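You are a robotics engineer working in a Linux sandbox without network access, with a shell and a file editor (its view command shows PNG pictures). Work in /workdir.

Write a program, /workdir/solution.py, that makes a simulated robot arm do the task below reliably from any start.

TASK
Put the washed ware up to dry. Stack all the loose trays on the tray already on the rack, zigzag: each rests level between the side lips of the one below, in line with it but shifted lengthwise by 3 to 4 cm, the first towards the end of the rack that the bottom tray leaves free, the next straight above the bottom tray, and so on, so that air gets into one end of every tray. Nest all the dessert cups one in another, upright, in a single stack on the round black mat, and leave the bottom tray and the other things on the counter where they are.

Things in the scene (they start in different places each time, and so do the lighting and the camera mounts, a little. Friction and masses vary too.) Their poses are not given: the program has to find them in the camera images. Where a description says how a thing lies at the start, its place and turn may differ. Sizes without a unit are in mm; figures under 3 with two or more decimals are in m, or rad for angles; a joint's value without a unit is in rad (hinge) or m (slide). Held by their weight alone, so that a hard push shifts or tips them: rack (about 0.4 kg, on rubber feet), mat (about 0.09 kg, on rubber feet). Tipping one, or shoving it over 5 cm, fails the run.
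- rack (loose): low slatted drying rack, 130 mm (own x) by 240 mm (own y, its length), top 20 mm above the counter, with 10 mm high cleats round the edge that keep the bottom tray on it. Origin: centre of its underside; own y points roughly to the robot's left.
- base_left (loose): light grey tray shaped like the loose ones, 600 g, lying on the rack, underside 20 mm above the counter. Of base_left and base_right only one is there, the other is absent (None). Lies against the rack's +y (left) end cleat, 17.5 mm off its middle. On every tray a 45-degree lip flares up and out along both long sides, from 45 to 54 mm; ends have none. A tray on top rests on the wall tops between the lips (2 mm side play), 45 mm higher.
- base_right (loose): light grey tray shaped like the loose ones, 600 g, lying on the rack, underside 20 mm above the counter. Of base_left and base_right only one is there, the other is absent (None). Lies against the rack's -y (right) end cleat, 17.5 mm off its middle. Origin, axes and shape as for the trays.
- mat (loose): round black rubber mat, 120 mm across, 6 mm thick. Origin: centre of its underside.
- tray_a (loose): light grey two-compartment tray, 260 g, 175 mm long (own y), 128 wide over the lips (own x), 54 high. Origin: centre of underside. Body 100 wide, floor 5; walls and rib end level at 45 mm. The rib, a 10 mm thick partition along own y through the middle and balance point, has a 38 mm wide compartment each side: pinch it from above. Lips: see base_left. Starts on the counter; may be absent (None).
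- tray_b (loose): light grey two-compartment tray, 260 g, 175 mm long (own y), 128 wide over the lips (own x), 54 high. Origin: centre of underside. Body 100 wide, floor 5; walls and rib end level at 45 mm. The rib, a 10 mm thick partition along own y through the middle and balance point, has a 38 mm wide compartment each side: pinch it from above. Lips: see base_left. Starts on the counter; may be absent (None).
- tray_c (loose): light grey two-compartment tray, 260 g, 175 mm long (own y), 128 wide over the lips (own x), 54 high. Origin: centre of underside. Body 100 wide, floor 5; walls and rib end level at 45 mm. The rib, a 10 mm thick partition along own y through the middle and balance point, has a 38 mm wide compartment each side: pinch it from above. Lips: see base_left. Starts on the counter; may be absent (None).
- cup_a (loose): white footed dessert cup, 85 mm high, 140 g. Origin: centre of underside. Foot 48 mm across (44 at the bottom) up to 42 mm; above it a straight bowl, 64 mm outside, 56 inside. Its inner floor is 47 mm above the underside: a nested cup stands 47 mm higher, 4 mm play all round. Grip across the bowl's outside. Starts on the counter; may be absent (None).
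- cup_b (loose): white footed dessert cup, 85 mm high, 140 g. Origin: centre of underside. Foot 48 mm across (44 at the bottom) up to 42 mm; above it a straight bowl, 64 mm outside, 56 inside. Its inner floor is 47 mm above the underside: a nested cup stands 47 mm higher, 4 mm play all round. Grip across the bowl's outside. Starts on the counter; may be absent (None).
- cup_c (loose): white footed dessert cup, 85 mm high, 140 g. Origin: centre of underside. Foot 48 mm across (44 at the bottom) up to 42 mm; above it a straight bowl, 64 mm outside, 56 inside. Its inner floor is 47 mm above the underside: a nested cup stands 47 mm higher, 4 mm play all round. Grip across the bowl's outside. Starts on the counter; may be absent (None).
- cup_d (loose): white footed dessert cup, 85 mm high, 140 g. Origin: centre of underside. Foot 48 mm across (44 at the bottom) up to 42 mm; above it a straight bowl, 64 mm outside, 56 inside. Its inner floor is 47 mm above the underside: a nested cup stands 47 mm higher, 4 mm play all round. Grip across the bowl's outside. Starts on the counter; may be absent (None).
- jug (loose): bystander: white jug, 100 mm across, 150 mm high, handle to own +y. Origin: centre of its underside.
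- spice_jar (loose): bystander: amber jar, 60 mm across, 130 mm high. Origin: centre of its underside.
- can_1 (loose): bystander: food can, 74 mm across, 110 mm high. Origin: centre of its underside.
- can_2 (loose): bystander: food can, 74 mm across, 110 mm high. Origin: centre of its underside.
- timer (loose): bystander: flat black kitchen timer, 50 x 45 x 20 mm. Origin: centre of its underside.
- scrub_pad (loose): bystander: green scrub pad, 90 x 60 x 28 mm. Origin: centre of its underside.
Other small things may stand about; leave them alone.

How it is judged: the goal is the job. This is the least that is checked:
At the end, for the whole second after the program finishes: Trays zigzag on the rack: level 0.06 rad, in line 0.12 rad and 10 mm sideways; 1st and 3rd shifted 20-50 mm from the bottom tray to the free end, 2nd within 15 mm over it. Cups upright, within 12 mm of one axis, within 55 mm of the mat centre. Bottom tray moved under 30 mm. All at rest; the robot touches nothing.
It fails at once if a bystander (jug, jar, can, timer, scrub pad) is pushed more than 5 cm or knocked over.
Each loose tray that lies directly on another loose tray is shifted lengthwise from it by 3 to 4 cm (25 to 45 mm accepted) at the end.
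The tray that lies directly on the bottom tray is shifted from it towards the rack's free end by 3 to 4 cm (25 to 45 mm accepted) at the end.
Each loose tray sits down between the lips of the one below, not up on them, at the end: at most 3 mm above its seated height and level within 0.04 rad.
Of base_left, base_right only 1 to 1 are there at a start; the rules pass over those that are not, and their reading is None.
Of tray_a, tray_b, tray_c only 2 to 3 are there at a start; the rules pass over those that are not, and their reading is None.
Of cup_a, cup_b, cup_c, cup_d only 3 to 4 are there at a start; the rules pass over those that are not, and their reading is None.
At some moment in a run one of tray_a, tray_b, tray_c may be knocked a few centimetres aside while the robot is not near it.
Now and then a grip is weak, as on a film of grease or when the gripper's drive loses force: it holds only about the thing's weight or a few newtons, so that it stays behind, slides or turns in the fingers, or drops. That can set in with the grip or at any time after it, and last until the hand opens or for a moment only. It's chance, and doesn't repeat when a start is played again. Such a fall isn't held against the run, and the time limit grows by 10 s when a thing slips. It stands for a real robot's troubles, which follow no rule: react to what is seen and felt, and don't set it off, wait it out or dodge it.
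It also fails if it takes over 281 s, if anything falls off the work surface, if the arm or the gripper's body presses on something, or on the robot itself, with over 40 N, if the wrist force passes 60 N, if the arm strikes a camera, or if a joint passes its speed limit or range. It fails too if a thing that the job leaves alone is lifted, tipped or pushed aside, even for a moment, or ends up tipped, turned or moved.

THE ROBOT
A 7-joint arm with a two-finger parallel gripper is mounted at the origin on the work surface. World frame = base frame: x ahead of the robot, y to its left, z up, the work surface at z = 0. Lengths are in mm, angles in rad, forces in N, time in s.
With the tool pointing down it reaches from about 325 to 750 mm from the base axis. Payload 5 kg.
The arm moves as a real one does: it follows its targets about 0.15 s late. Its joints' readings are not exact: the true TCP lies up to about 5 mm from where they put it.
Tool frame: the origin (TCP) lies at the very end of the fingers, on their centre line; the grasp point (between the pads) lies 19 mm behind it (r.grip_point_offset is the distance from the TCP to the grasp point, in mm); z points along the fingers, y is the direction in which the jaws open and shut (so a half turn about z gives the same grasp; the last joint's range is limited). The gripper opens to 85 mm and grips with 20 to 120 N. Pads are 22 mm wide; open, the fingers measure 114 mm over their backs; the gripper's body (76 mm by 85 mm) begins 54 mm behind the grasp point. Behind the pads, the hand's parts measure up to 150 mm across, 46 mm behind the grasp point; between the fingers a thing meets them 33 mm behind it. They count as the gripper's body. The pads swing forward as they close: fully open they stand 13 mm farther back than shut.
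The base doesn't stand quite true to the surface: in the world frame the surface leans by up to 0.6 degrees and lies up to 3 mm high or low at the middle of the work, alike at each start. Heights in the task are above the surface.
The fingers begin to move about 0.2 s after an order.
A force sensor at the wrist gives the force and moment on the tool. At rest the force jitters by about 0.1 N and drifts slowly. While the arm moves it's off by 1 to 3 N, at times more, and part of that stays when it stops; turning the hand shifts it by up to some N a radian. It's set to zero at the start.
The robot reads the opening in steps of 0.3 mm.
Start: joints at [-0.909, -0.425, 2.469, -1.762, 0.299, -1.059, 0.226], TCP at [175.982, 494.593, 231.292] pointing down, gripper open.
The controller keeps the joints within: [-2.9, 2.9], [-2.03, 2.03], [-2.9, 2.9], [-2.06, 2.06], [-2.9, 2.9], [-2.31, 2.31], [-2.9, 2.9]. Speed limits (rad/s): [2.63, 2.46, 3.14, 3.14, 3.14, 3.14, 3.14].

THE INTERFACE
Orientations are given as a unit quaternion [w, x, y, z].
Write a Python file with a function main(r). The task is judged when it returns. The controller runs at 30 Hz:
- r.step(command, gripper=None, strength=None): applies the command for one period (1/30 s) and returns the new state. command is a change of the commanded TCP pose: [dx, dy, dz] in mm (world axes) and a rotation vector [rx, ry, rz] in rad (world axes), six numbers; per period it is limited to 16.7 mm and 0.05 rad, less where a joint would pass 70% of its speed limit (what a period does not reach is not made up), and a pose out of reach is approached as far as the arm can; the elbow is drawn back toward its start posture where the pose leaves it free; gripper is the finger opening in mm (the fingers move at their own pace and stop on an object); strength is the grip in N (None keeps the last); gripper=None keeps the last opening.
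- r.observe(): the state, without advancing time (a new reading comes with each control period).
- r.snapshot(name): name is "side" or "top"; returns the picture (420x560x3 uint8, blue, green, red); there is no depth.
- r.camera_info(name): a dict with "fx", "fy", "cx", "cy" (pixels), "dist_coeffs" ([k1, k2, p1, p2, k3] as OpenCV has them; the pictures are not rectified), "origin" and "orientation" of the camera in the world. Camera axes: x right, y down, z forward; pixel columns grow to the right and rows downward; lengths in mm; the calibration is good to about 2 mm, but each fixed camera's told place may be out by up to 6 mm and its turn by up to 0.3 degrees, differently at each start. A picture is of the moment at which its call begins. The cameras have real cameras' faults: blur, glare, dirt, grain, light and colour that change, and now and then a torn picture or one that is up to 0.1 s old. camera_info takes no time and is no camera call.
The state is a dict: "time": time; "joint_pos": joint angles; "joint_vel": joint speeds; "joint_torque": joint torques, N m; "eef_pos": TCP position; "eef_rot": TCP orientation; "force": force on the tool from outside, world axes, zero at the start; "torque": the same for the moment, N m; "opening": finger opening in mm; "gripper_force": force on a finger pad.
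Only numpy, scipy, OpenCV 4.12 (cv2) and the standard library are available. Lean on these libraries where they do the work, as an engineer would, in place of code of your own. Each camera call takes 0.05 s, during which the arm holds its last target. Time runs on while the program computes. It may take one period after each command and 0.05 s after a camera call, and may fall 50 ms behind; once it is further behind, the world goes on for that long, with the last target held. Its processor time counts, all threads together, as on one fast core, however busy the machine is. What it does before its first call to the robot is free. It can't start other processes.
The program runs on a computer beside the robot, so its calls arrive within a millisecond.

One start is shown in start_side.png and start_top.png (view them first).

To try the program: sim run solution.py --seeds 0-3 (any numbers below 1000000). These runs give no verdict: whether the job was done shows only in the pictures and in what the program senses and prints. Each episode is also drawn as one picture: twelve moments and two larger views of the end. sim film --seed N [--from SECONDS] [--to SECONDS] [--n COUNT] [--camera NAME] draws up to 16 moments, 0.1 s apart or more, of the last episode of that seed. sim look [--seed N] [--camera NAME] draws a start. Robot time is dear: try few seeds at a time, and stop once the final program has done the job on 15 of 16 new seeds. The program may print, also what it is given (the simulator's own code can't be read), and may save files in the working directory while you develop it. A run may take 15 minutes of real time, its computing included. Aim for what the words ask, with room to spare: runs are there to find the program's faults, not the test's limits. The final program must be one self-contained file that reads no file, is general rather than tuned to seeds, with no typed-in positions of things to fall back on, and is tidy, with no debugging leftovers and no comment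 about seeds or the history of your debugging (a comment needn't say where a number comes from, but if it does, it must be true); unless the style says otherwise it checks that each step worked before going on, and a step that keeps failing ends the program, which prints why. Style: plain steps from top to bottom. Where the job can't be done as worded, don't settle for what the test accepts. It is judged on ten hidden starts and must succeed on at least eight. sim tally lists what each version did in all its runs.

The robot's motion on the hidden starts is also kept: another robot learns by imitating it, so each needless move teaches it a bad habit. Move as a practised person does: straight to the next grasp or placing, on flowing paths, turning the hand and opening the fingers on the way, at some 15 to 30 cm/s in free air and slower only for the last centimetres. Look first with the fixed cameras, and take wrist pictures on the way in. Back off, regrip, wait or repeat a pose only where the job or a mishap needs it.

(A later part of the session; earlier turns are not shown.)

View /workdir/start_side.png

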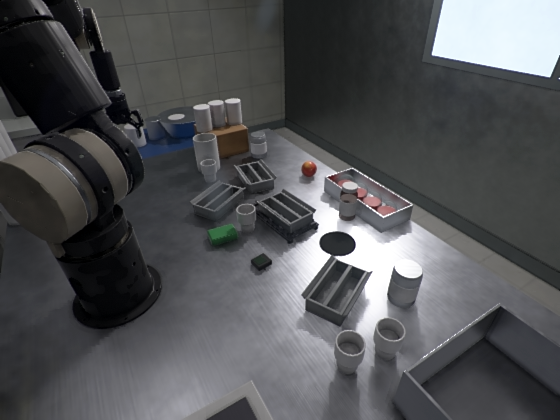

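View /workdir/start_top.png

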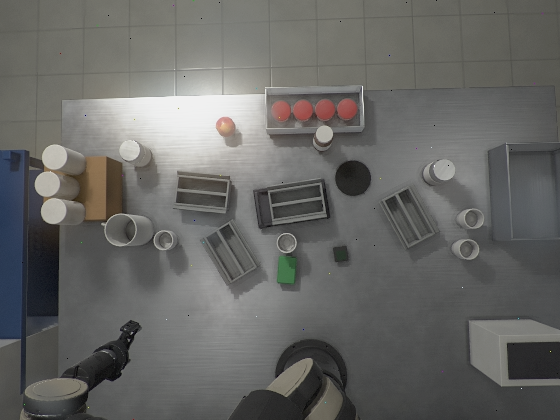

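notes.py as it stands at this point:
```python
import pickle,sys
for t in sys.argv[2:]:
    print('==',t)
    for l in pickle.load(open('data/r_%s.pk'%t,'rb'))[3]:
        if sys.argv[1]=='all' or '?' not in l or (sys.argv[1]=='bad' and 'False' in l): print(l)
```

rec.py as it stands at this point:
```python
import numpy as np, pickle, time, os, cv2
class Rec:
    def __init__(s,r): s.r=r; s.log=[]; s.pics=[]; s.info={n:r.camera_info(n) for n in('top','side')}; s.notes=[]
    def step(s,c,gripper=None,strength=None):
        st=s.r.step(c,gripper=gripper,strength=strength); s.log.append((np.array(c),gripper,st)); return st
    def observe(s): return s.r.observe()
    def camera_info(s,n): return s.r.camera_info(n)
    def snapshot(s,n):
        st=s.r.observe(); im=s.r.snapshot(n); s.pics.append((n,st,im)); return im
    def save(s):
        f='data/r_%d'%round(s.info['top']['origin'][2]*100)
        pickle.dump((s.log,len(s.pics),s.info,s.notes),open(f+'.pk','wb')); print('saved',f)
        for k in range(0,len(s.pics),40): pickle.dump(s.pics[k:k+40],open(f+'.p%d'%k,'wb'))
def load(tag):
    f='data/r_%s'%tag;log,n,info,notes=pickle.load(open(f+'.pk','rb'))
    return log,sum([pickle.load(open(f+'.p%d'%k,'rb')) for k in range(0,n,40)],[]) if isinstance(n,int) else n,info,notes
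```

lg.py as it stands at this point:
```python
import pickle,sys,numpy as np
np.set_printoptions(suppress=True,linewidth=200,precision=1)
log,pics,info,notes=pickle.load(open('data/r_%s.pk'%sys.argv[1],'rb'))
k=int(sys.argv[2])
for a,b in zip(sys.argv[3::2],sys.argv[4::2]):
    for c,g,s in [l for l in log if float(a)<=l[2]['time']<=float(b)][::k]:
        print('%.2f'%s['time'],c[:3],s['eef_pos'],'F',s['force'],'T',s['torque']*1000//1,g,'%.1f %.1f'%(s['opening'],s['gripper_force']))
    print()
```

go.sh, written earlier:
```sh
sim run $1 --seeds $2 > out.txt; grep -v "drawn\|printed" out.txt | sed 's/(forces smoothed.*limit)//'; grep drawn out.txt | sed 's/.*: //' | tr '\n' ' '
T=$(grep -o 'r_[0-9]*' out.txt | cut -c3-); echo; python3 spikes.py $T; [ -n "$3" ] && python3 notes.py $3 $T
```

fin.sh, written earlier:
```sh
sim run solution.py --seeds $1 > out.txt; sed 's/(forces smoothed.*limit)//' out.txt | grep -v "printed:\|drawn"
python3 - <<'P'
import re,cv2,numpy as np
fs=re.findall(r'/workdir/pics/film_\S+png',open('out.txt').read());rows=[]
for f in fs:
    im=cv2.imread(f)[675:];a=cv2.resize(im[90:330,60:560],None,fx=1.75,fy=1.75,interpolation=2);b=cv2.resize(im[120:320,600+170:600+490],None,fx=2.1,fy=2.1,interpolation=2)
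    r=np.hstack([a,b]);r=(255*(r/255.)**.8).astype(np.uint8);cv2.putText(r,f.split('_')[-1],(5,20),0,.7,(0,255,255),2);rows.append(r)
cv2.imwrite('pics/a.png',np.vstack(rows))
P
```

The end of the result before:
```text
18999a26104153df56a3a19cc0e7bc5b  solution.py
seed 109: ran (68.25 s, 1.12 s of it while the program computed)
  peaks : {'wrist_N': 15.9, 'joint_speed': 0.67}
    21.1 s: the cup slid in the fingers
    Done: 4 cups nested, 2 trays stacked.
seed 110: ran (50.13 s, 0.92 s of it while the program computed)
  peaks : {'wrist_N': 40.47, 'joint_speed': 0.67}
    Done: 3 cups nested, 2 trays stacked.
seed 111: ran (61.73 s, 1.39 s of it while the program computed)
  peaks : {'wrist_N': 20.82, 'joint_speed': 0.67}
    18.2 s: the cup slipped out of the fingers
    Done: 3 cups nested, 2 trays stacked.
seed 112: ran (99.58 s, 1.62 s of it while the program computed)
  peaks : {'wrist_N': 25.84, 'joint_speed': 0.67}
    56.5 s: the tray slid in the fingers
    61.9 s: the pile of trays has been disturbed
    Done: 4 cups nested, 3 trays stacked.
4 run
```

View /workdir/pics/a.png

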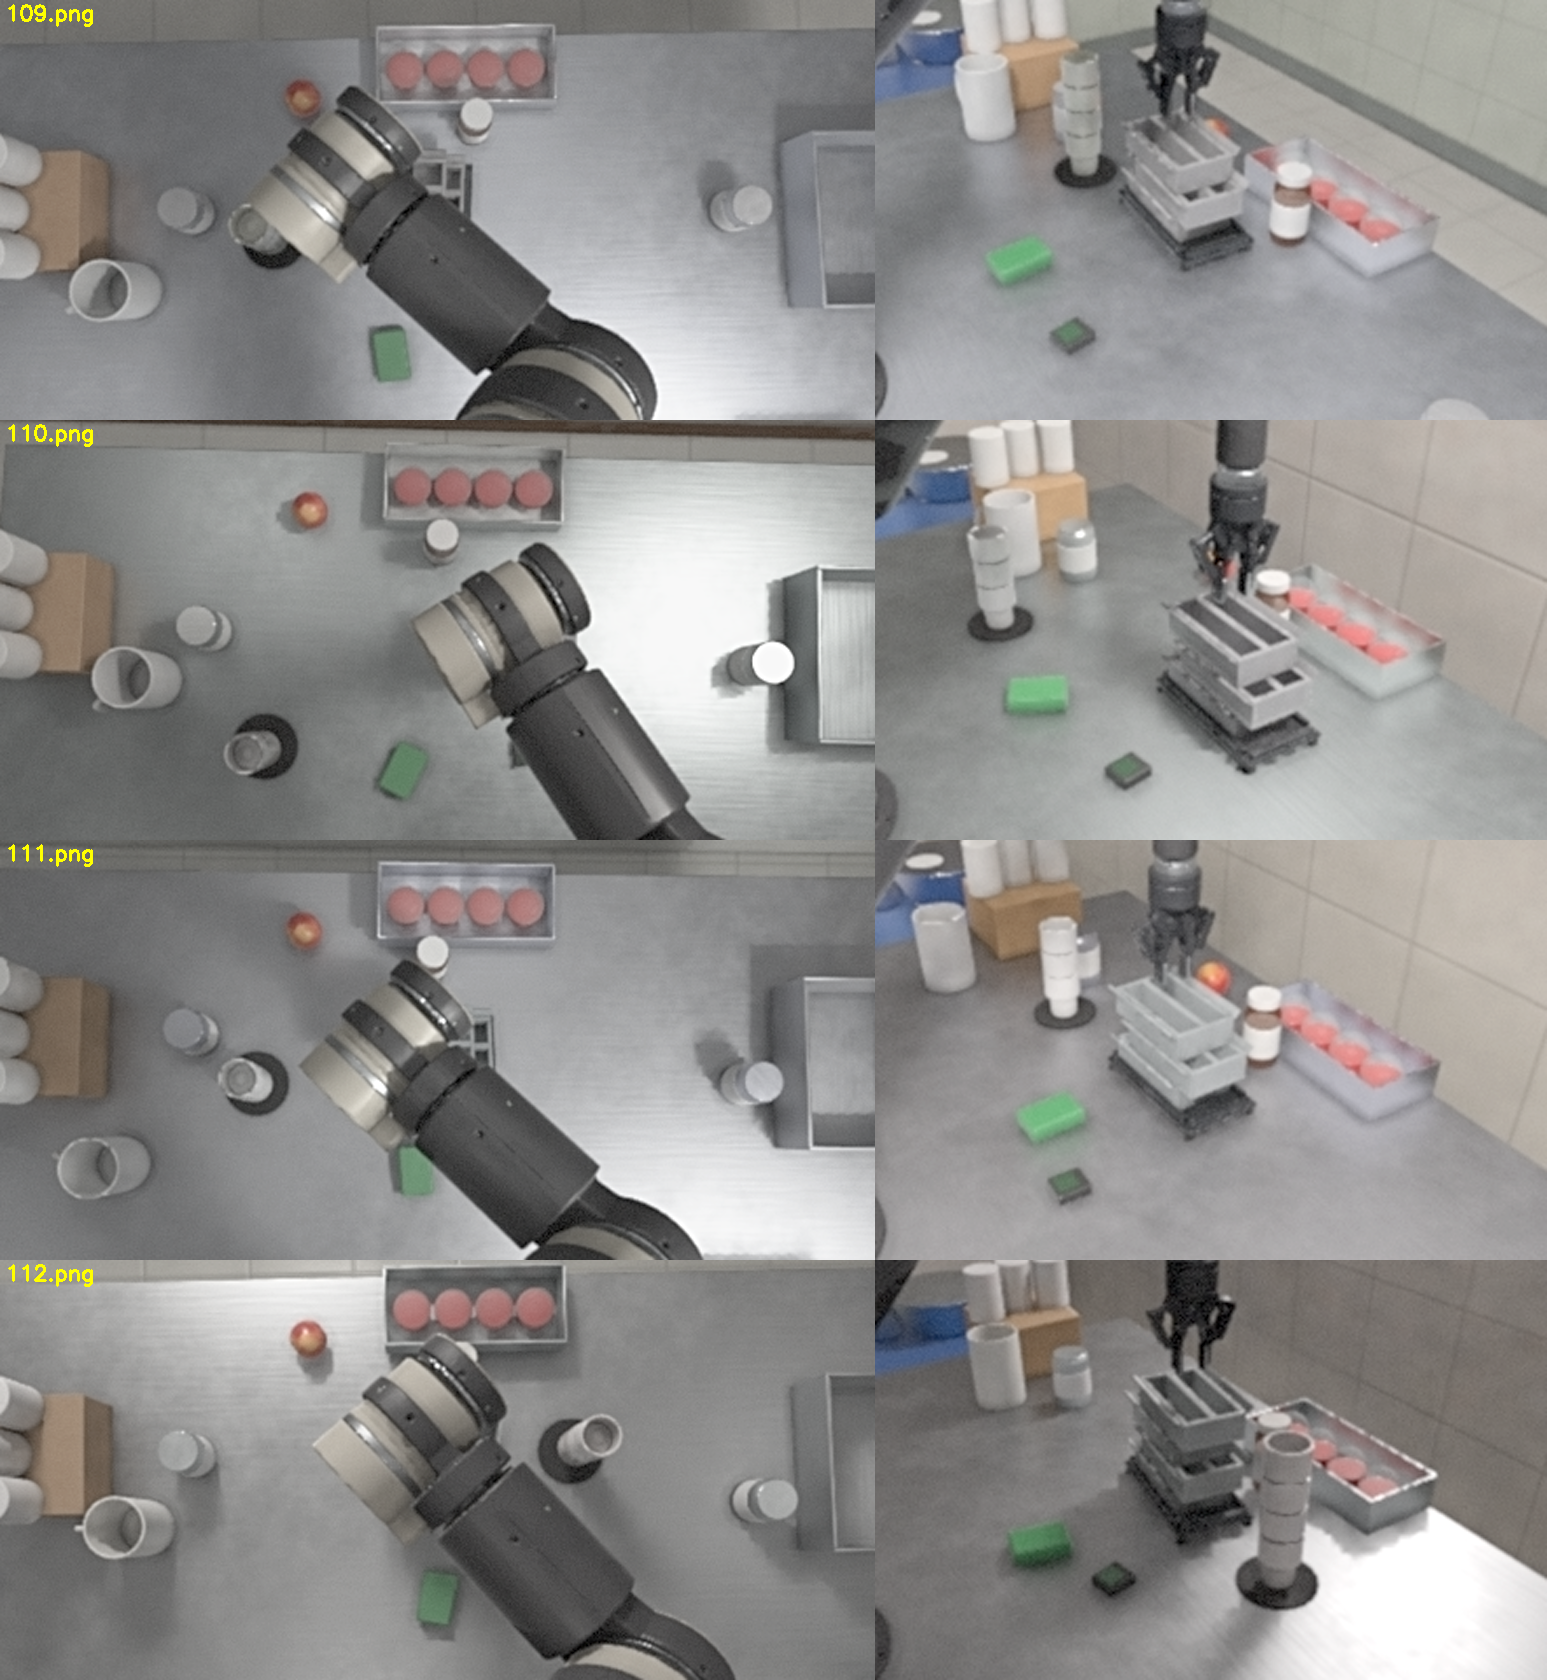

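```bash
cd /workdir && bash go.sh dev.py 110-110; for t in $(grep -o 'r_[0-9]*' out.txt | cut -c3-); do python3 notes.py all $t | grep "see_grip\|took\|lower \[\|wrist"; done
```

```text
seed 110: ran (52.81 s, 1.09 s of it while the program computed)
  peaks : {'wrist_N': 19.94, 'joint_speed': 0.67}
    Done: 3 cups nested, 2 trays stacked.
    AUDIT (0 0.0 0.000 s0.00 v0.00) (39 0.4 -0.025 s0.98 v0.22) (30 -3.9 -0.044 s0.78 v1.00) cups [-1.4 -3.1  6.4] [ 0.4 -3.5 53.7] [ -0.1  -4.2 100.5] [-0.7  0.8  0. ] 0.78
    saved data/r_136391
1 run
/workdir/pics/film_121_110.png 
136391: 7.9:13N/0.44(v4) 13.2:20N/1.18(v3) 17.0:13N/0.35(v4) 20.8:14N/0.19(v4) 25.4:29N/1.08(v2) 29.8:15N/0.60(v4) 34.2:11N/0.38(v5) 43.1:11N/0.13(v2) 46.5:2N/0.35(v7) 
136391 43.5 z24 op 9.701999999999998 9.701999999999998 [19.5 19.4 19.4 19.4 20.4 20.4 20.4 20.4 20.4 20.4 20.4 20.4 20.4 20.4 20.4 20.4] [-2.  -2.  -1.7 -1.8 -2.7 -2.6 -3.3 -2.9 -2.1 -2.7 -3.2 -2.7]
5.9 wrist 1.00
7.9 wrist 0.81
7.9 took shift 0.36 grip [ -1.5  -0.  -45.2] 64.39 corr [-0.9 -0.1 -0.5]
11.5 see_grip [ -1.8  -0.  -45.4] 0.00 corr [-0.2 -0.6 -0.3] fit [ 0.9 -4. ] s0.58 v0.60
13.2 lower [-3.9 -1.6 17.8] [0.1 0.1 0.7]
13.6 wrist 0.32
17.1 wrist 0.33
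17.1 took shift 0.64 grip [  2.5  -0.1 -44.8] 64.39 corr [-0.4 -0.8 -0.4]
18.7 see_grip [ -0.2  -0.3 -45.3] 0.00 corr [ 0.5 -0.8  0.2] fit [2.9 1. ] s0.55 v0.62
20.8 lower [-0.1 -0.3  9.8] [0.1 0.1 1.3]
21.2 wrist 0.15
25.4 wrist 0.88
25.4 took shift 1.03 grip [ -1.2  -0.1 -44.8] 63.21 corr [-1.3 -0.9  0. ]
27.6 see_grip [ -1.3  -0.1 -44.9] 0.00 corr [-0.1 -1.5 -0.1] fit [ 0.3 -0.3] s0.62 v0.62
29.9 lower [-1.1 -0.8 13. ] [ 0.1 -0.1  0.9]
30.3 wrist -0.68
34.1 wrist 0.16
34.1 took shift -0.74 grip [  0.8  -0.  -18.3] 9.70 corr [-1.3 -1.4 -0.5]
36.1 see_grip [  1.    0.1 -18.3] 0.00 corr [-1.6 -0.8 -0.6] fit [-0.9 -0.9] s0.95 v0.69
36.5 see_grip [  1.1   0.2 -18.3] 0.00 corr [-1.5 -0.8 -0.6] fit [-0.7 -0.6] s0.96 v0.68
37.9 lower [-0.8  0.1  5.6] [ 0.  -0.   0.8]
38.4 wrist -0.12
43.2 wrist 1.74
43.2 took shift -0.77 grip [ -0.3   0.2 -16.8] 9.70 corr [-3.1  0.5 -1.1]
45.3 see_grip [ -1.7   0.1 -16.5] 0.00 corr [-1.9 -0.8 -1.5] fit [-2.  -2.5] s0.95 v0.69
45.7 see_grip [ -1.8   0.1 -16.6] 0.00 corr [-1.9 -0.8 -1.5] fit [-0.3 -2.7] s0.95 v0.69
46.6 lower [-0.5  0.3  4.2] [0.4 0.2 3.4]
47.0 wrist -0.37
```

```bash
cd /workdir && python3 notes.py all 136391 | awk '$1>42' | head -30 | cut -c1-140; sim film --seed 110 --from 46 --to 52.8 --n 16 --camera side | tail -1; python3 - <<'E'
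from rec import load
import cv2,numpy as np
log,pics,info,_=load('136391')
P=[p for p in pics if p[1]['time']>45]
print([(p[0],round(p[1]['time'],1)) for p in P])
S_=[p for p in P if p[0]=='side'];T=[p for p in P if p[0]=='top']
f=lambda im,y,x:cv2.resize(im[y:y+130,x:x+130],None,fx=4,fy=4,interpolation=2)
cv2.imwrite('pics/a.png',np.hstack([f(S_[2][2],150,240),f(S_[-1][2],150,240),f(T[-1][2],130,250)]))
E
```

View /workdir/pics/a.png

```text
== 136391
42.7 lower None [-0.4  0.8  2.5]
43.2    ? top tray [ 599.5 -120.4   67.1] True [-2.  1.  0.] 0.96 1.00
43.2    ? top cup [394.9 331.1 100. ] True [-1.1  0.6  0. ] 0.79 0.93
43.2 wrist 1.74
43.2 took shift -0.77 grip [ -0.3   0.2 -16.8] 9.70 corr [-3.1  0.5 -1.1]
44.4    ? top tray [ 598.4 -120.9   67.1] True [-0.6  0.8  0. ] 0.96 1.00
45.3 see_grip [ -1.7   0.1 -16.5] 0.00 corr [-1.9 -0.8 -1.5] fit [-2.  -2.5] s0.95 v0.69
45.7 see_grip [ -1.8   0.1 -16.6] 0.00 corr [-1.9 -0.8 -1.5] fit [-0.3 -2.7] s0.95 v0.69
46.6 lower [-0.5  0.3  4.2] [0.4 0.2 3.4]
47.0    ? top tray [ 598.1 -120.8   66.9] None [0. 0. 0.] 0.00 0.00
47.0    ? side tray [ 598.1 -120.8   66.9] True [-1.  -0.2  0. ] 0.97 0.40
47.0    ? top tray [598.6 -85.4 113.1] None [0. 0. 0.] 0.00 0.00
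47.0    ? side tray [598.6 -85.4 113.1] True [-0.7 -0.5  0. ] 0.97 0.71
47.0    ? top cup [394.6 330.6  99.9] True [-0.2  1.6  0. ] 0.79 0.93
47.0 wrist -0.37
picture: /workdir/pics/part_19_110.png
[('side', 45.3), ('side', 45.7), ('top', 46.6), ('side', 47.0), ('top', 51.2), ('top', 51.3), ('top', 51.3), ('side', 51.4), ('side', 51.4), ('side', 51.5)]
```

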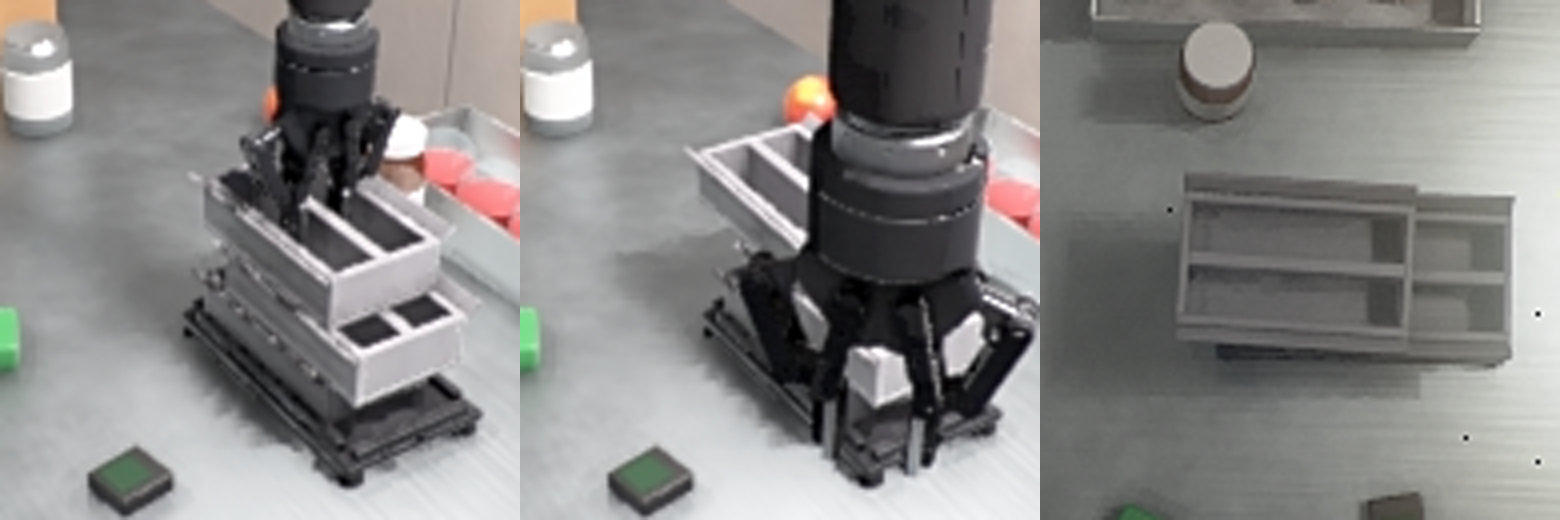

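View /workdir/pics/part_19_110.png

```bash
cd /workdir && python3 lg.py 136391 6 47.5 51 | cut -c1-70
```

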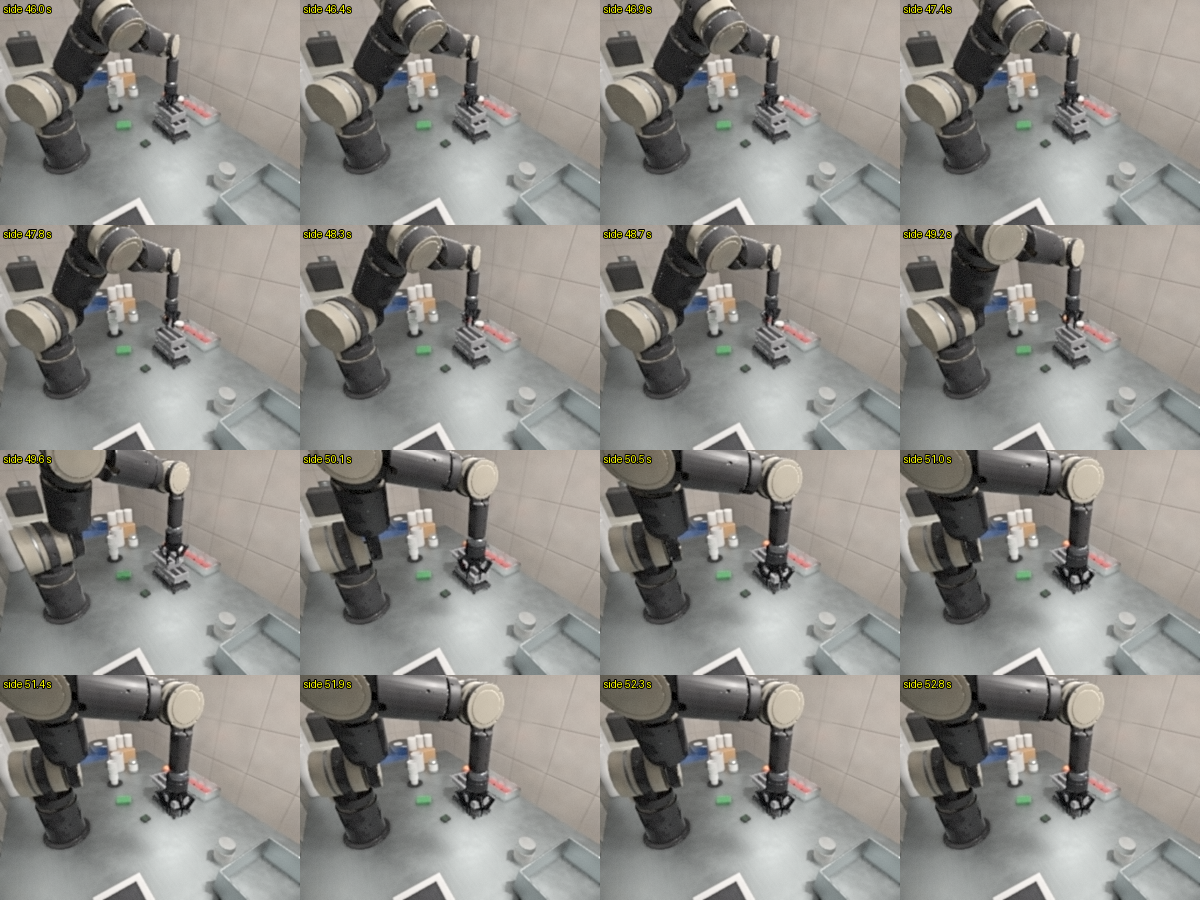

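```text
47.51 [-0.  0.  3.] [600.9 -82.8 158.7] F [-0.8  0.5 -0.9] T [-3.  9. 
47.71 [-0.1  0.1  1.6] [601.9 -84.3 181. ] F [-0.3  0.3  0.9] T [-24. 
47.91 [-0.  0.  1.] [600.5 -82.9 188.8] F [-0.4  0.3 -0.4] T [-10.   4
48.11 [ 0.  -0.   0.7] [600.  -82.4 194.1] F [-0.4  0.5 -0.1] T [-15. 
48.31 [ 0.  -0.   0.1] [600.5 -82.9 199.3] F [-0.1  0.2 -0.1] T [-26. 
48.51 [-0.1 -0.1  0.6] [600.5 -82.8 200.6] F [-0.3  0.6 -0.1] T [-26. 
48.71 [-1.4 -2.1  2.8] [599.2 -83.3 202.9] F [ 0.2  0.5 -0.4] T [-12. 
48.91 [-4.1 -6.   1. ] [592.1 -93.7 217. ] F [0.4 0.3 1.2] T [ 27. -20
49.11 [-5.5 -8.   1. ] [ 569.9 -128.6  227.2] F [-0.2  0.1 -0.1] T [ 2
49.31 [-5.5 -8.1  1. ] [ 538.  -177.4  233.9] F [ 0.1  0.1 -0.8] T [-1
49.51 [-5.5 -8.1  1. ] [ 504.9 -226.7  240.4] F [-0.8 -0.2 -0.5] T [-5
49.71 [-5.5 -8.1  1. ] [ 472.3 -274.6  246.6] F [-0.1  0.  -0.3] T [ -
49.91 [-4.7 -6.9  0.9] [ 439.3 -322.7  252.1] F [-0.4 -1.4 -0.1] T [-8
50.11 [-2.8 -4.1  0.5] [ 409.9 -364.6  257.2] F [-0.4 -0.3  0.3] T [-3
50.31 [-1.6 -2.3  0.3] [ 392.  -390.8  259.5] F [-0.3 -1.5 -0.5] T [-3
50.51 [-0.9 -1.4  0.1] [ 383.5 -404.   259.9] F [-0.   0.2 -0.1] T [-6
50.71 [-0.6 -0.8  0.1] [ 377.6 -412.8  260.9] F [0.1 0.5 0.3] T [-21. 
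50.91 [-0.3 -0.4  0. ] [ 373.8 -418.2  261.6] F [-0.6 -0.6  0.5] T [ -
```

```bash
cd /workdir && rm -f data/r_*.p[0-9]*; md5sum solution.py; bash fin.sh 113-116
```

View /workdir/pics/a.png

```text
18999a26104153df56a3a19cc0e7bc5b  solution.py
seed 113: ran (59.44 s, 0.96 s of it while the program computed)
  peaks : {'wrist_N': 24.14, 'joint_speed': 0.67}
    Done: 3 cups nested, 3 trays stacked.
seed 114: ran (75.28 s, 2.01 s of it while the program computed)
  peaks : {'wrist_N': 17.11, 'joint_speed': 0.67}
    37.8 s: the tray slipped out of the fingers
    47.1 s: the tray slipped out of the fingers
    Done: 3 cups nested, 3 trays stacked.
seed 115: ran (63.99 s, 0.94 s of it while the program computed)
  peaks : {'wrist_N': 20.58, 'joint_speed': 0.67}
    Done: 4 cups nested, 2 trays stacked.
seed 116: ran (51.32 s, 0.87 s of it while the program computed)
  peaks : {'wrist_N': 17.0, 'joint_speed': 0.67}
    Done: 3 cups nested, 2 trays stacked.
4 run
```

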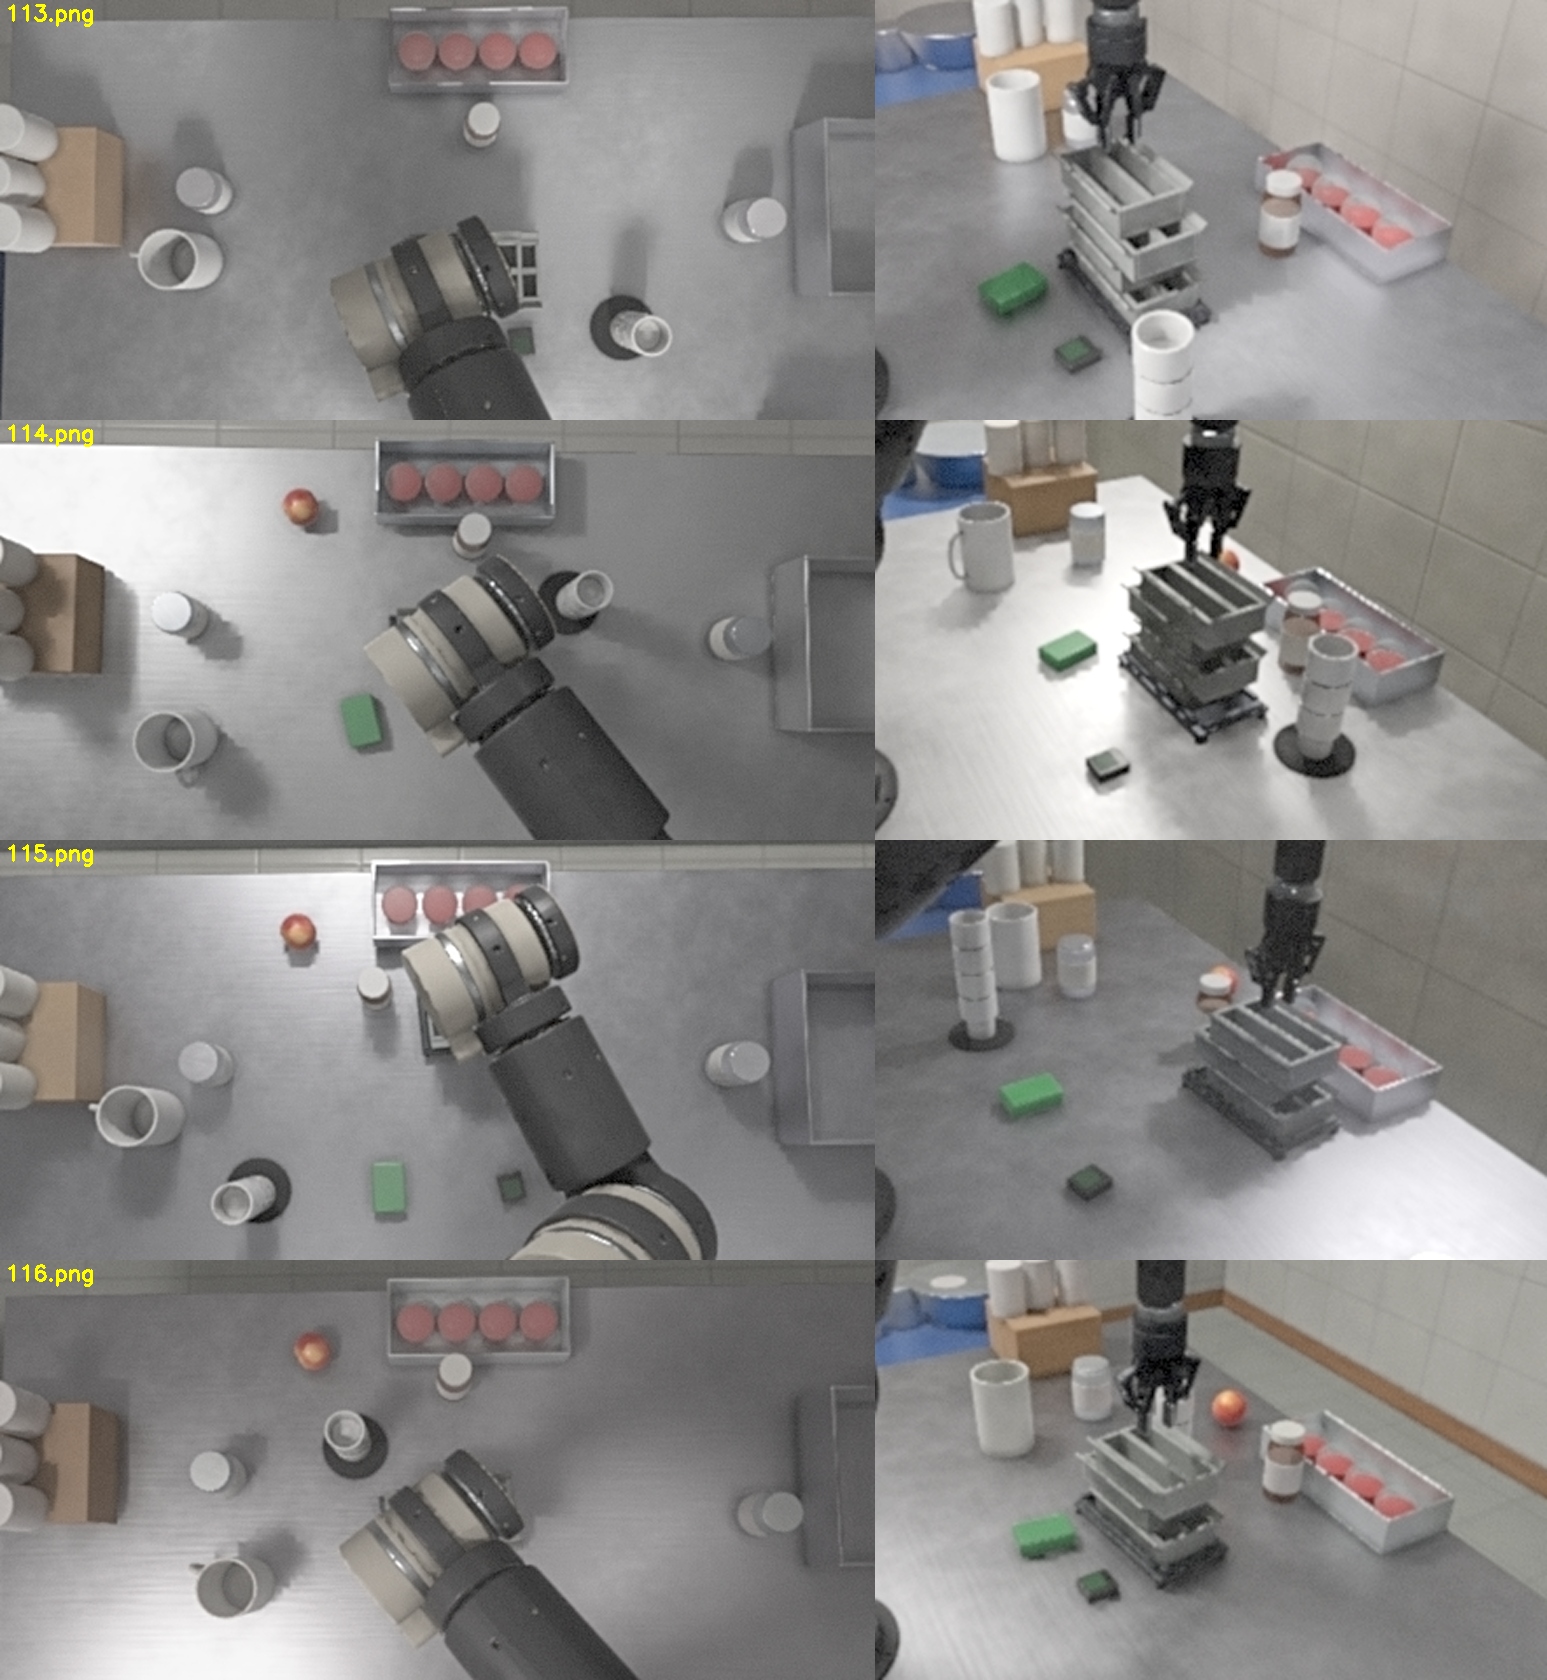

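```bash
cd /workdir && bash fin.sh 117-120
```

View /workdir/pics/a.png

```text
seed 117: ran (48.61 s, 0.89 s of it while the program computed)
  peaks : {'wrist_N': 16.83, 'joint_speed': 0.67}
    Done: 3 cups nested, 2 trays stacked.
seed 118: ran (60.01 s, 0.97 s of it while the program computed)
  peaks : {'wrist_N': 18.53, 'joint_speed': 0.67}
    Done: 3 cups nested, 3 trays stacked.
seed 119: ran (66.18 s, 2.09 s of it while the program computed)
  peaks : {'wrist_N': 17.94, 'joint_speed': 0.67}
    33.9 s: the tray slipped out of the fingers
    Done: 3 cups nested, 3 trays stacked.
seed 120: ran (58.48 s, 1.2 s of it while the program computed)
  peaks : {'wrist_N': 13.53, 'joint_speed': 0.67}
    Done: 3 cups nested, 3 trays stacked.
4 run
```

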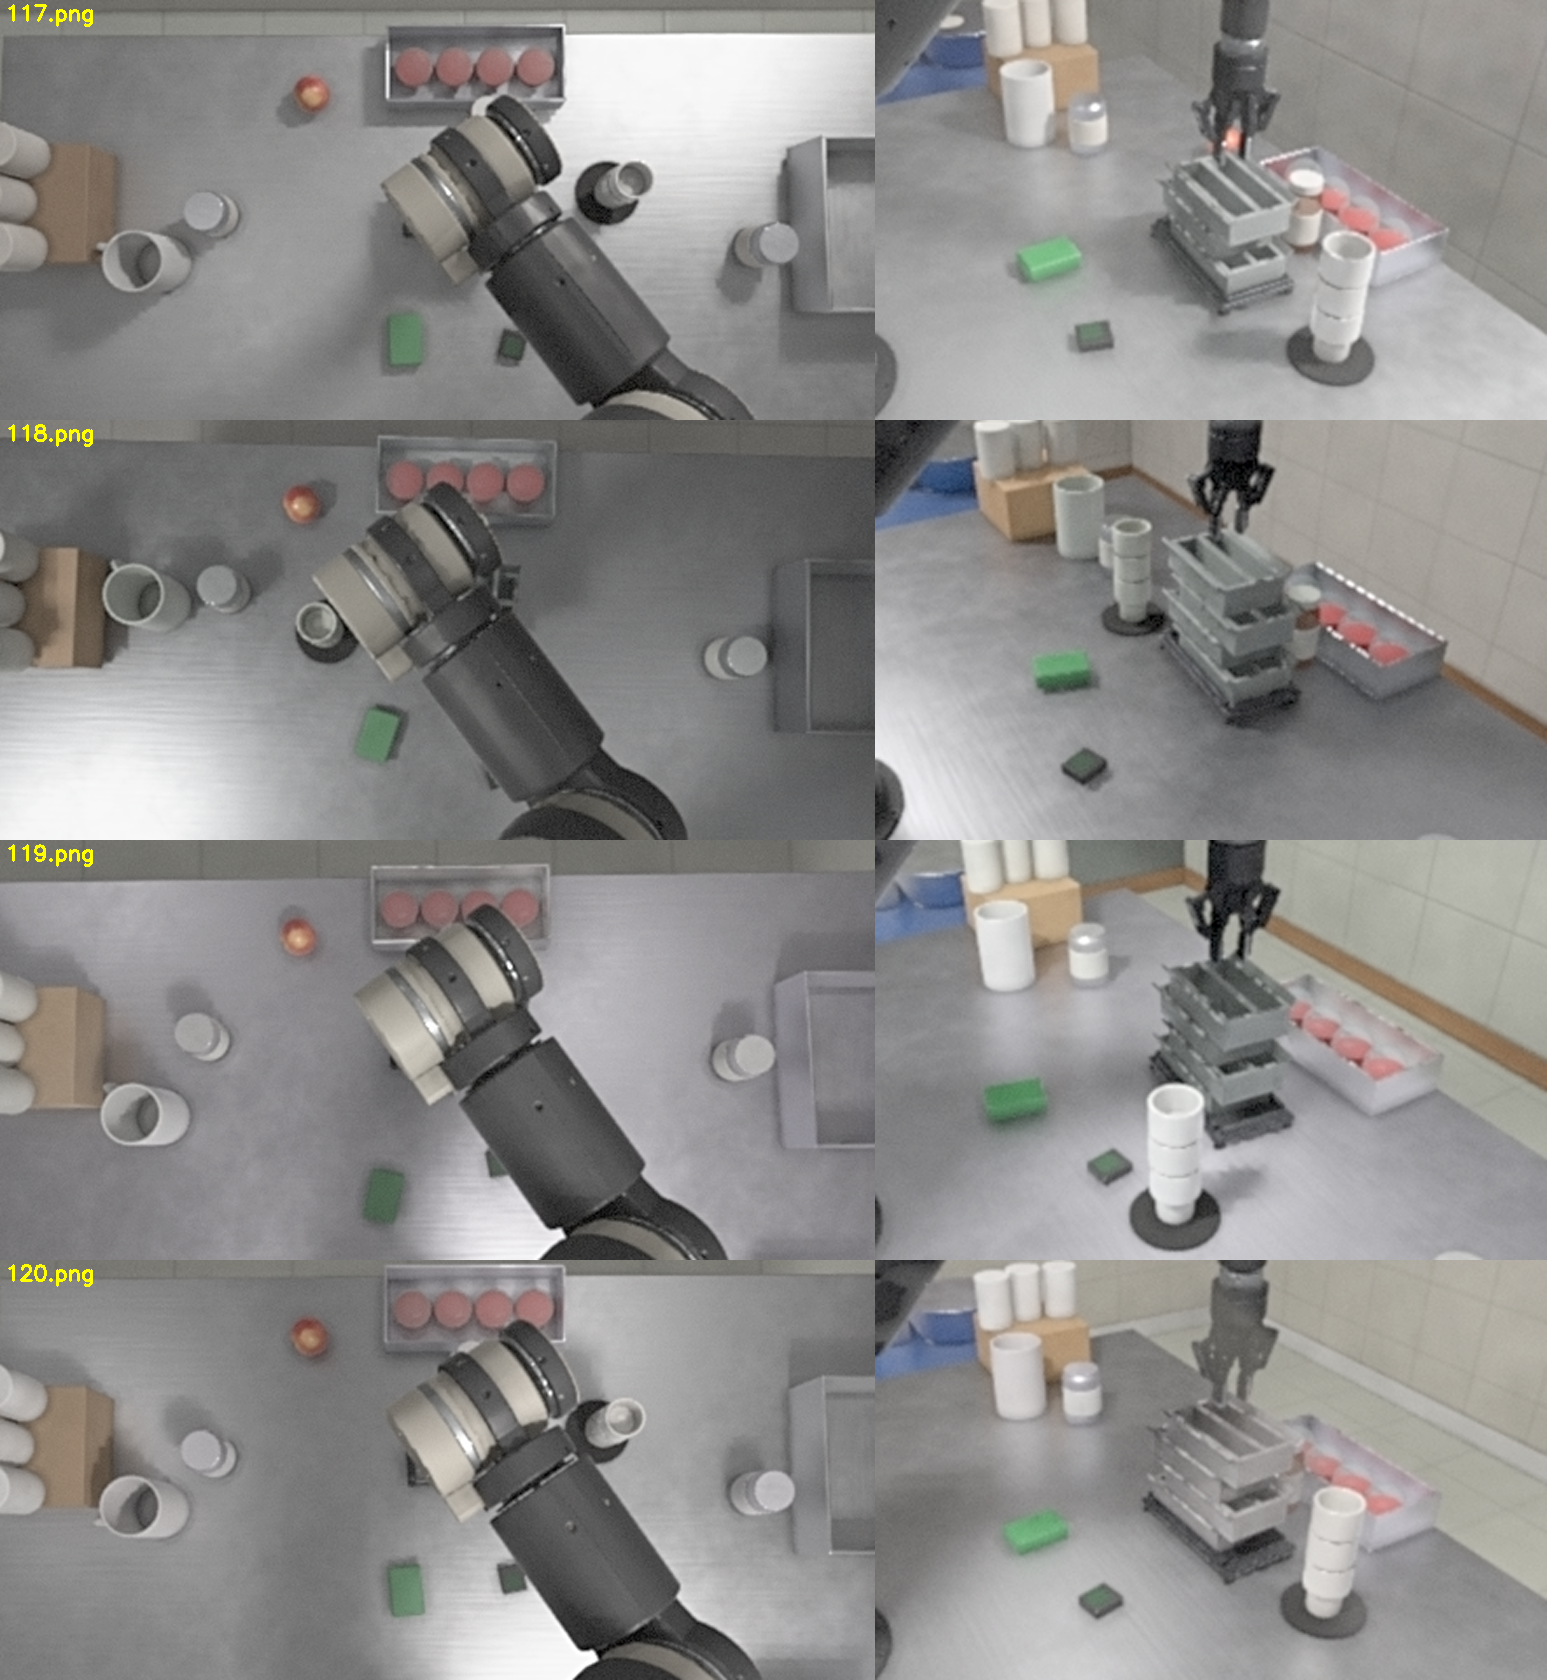

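```bash
cd /workdir && bash fin.sh 121-124
```

View /workdir/pics/a.png

```text
seed 121: ran (111.35 s, 3.78 s of it while the program computed)
  peaks : {'wrist_N': 15.19, 'joint_speed': 0.67}
    48.0 s: the tray slipped out of the fingers
    59.6 s: the pile of trays has been disturbed
    Done: 3 cups nested, 3 trays stacked.
seed 122: ran (60.41 s, 1.06 s of it while the program computed)
  peaks : {'wrist_N': 17.18, 'joint_speed': 0.67}
    Done: 4 cups nested, 2 trays stacked.
seed 123: ran (58.63 s, 1.02 s of it while the program computed)
  peaks : {'wrist_N': 18.4, 'joint_speed': 0.67}
    Done: 3 cups nested, 3 trays stacked.
seed 124: ran (48.81 s, 1.11 s of it while the program computed)
  peaks : {'wrist_N': 24.11, 'joint_speed': 0.67}
    Done: 3 cups nested, 2 trays stacked.
4 run
```

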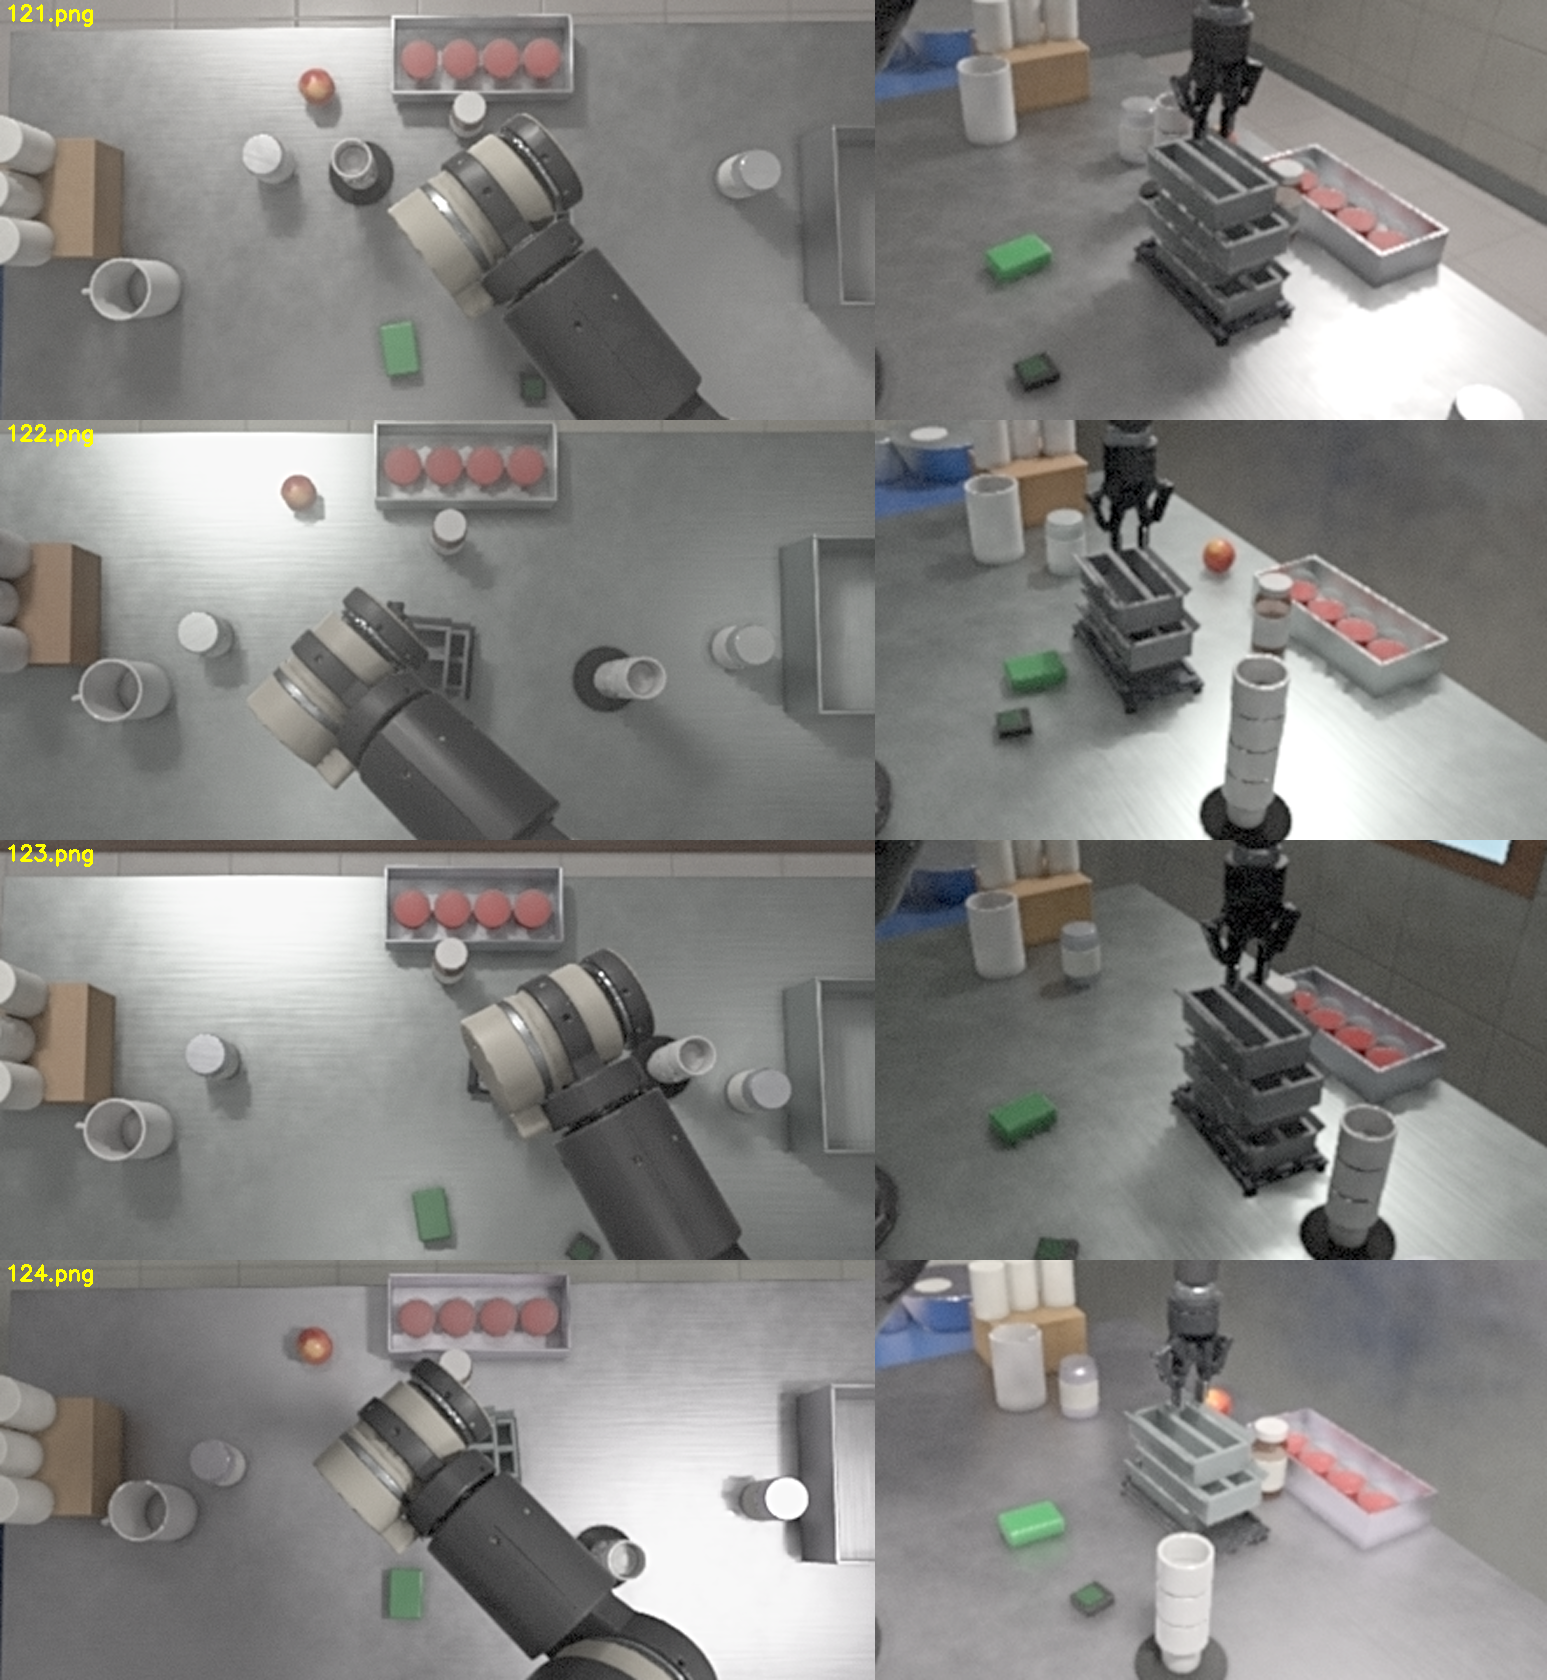

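```bash
cd /workdir && sim film --seed 121 --from 44 --to 110 --n 16 --camera top | tail -1; sim tally | tail -25; md5sum solution.py; python3 -m pyflakes solution.py 2>&1 | head; awk 'length>120' solution.py; grep -n -i "seed\|debug\|todo\|open(" solution.py; wc -l solution.py; sed -n 1,8p solution.py
```

View /workdir/pics/part_20_121.png

```text
picture: /workdir/pics/part_20_121.png
versions 1-7: 35 runs
version 8, inj.py: 4 runs, on seeds 6-9; peak wrist force 66 N, highest fall 41 mm, largest shift of a thing to be left alone 1 mm
version 9, inj.py: 4 runs, on seeds 6-9; peak wrist force 18 N, highest fall 58 mm, largest shift of a thing to be left alone 1 mm
version 10, inj.py: 4 runs, on seeds 6-9; peak wrist force 57 N, highest fall 53 mm, largest shift of a thing to be left alone 1 mm
version 11, inj.py: 4 runs, on seeds 10-13; peak wrist force 20 N, highest fall 68 mm, largest shift of a thing to be left alone 4 mm
version 12, grab2.py: 24 runs, on seeds 20-43; peak wrist force 0 N, highest fall 0 mm, largest shift of a thing to be left alone 0 mm
version 13, grab2.py: 24 runs, on seeds 44-67; peak wrist force 0 N, highest fall 0 mm, largest shift of a thing to be left alone 0 mm
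version 14, dev.py: 5 runs, on seeds 20-23,103; peak wrist force 48 N, highest fall 0 mm, largest shift of a thing to be left alone 4 mm
version 15, solution.py: 4 runs, on seeds 100-103; peak wrist force 49 N, highest fall 0 mm, largest shift of a thing to be left alone 0 mm
version 16, dev.py: 2 runs, on seeds 102-103; peak wrist force 23 N, highest fall 0 mm, largest shift of a thing to be left alone 0 mm
version 17, dev.py: 3 runs, on seeds 103-104,110; peak wrist force 25 N, highest fall 0 mm, largest shift of a thing to be left alone 0 mm
version 18, solution.py: 4 runs, on seeds 105-108; peak wrist force 47 N, highest fall 0 mm, largest shift of a thing to be left alone 0 mm
version 19, solution.py as it stands: 16 runs, on seeds 109-124; peak wrist force 40 N, highest fall 10 mm, largest shift of a thing to be left alone 1 mm
18999a26104153df56a3a19cc0e7bc5b  solution.py
1386 solution.py
"""Nest the dessert cups on the mat, then stack the trays zigzag on the rack.

Things are found by fitting their edges to the two cameras' pictures. Every sighting and every grip also goes into one
least-squares estimate of the cameras' and joints' errors, so the aim improves as the job goes on.

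Units are mm, rad, N and s. A pose is (x, y, z, yaw, tilt about x, tilt about y).
"""
from collections import deque
```

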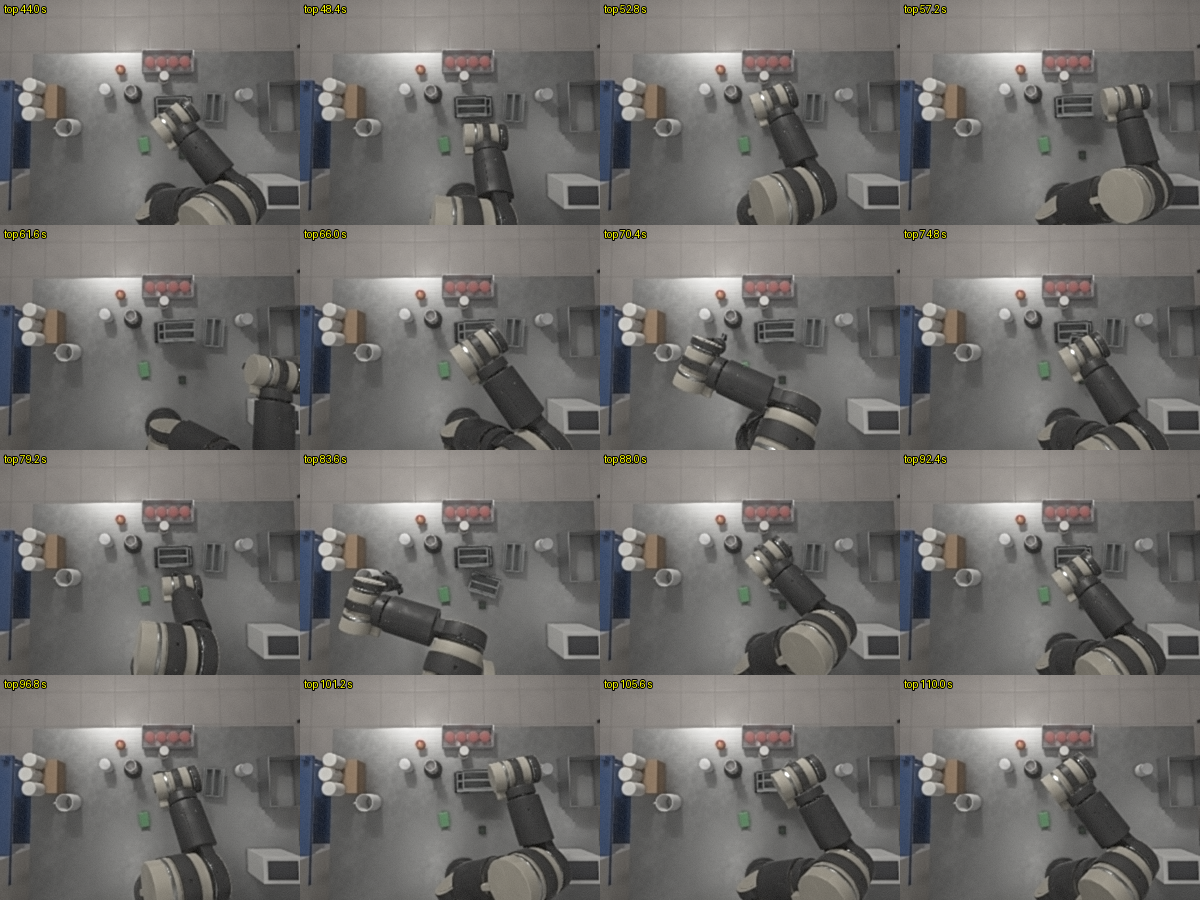

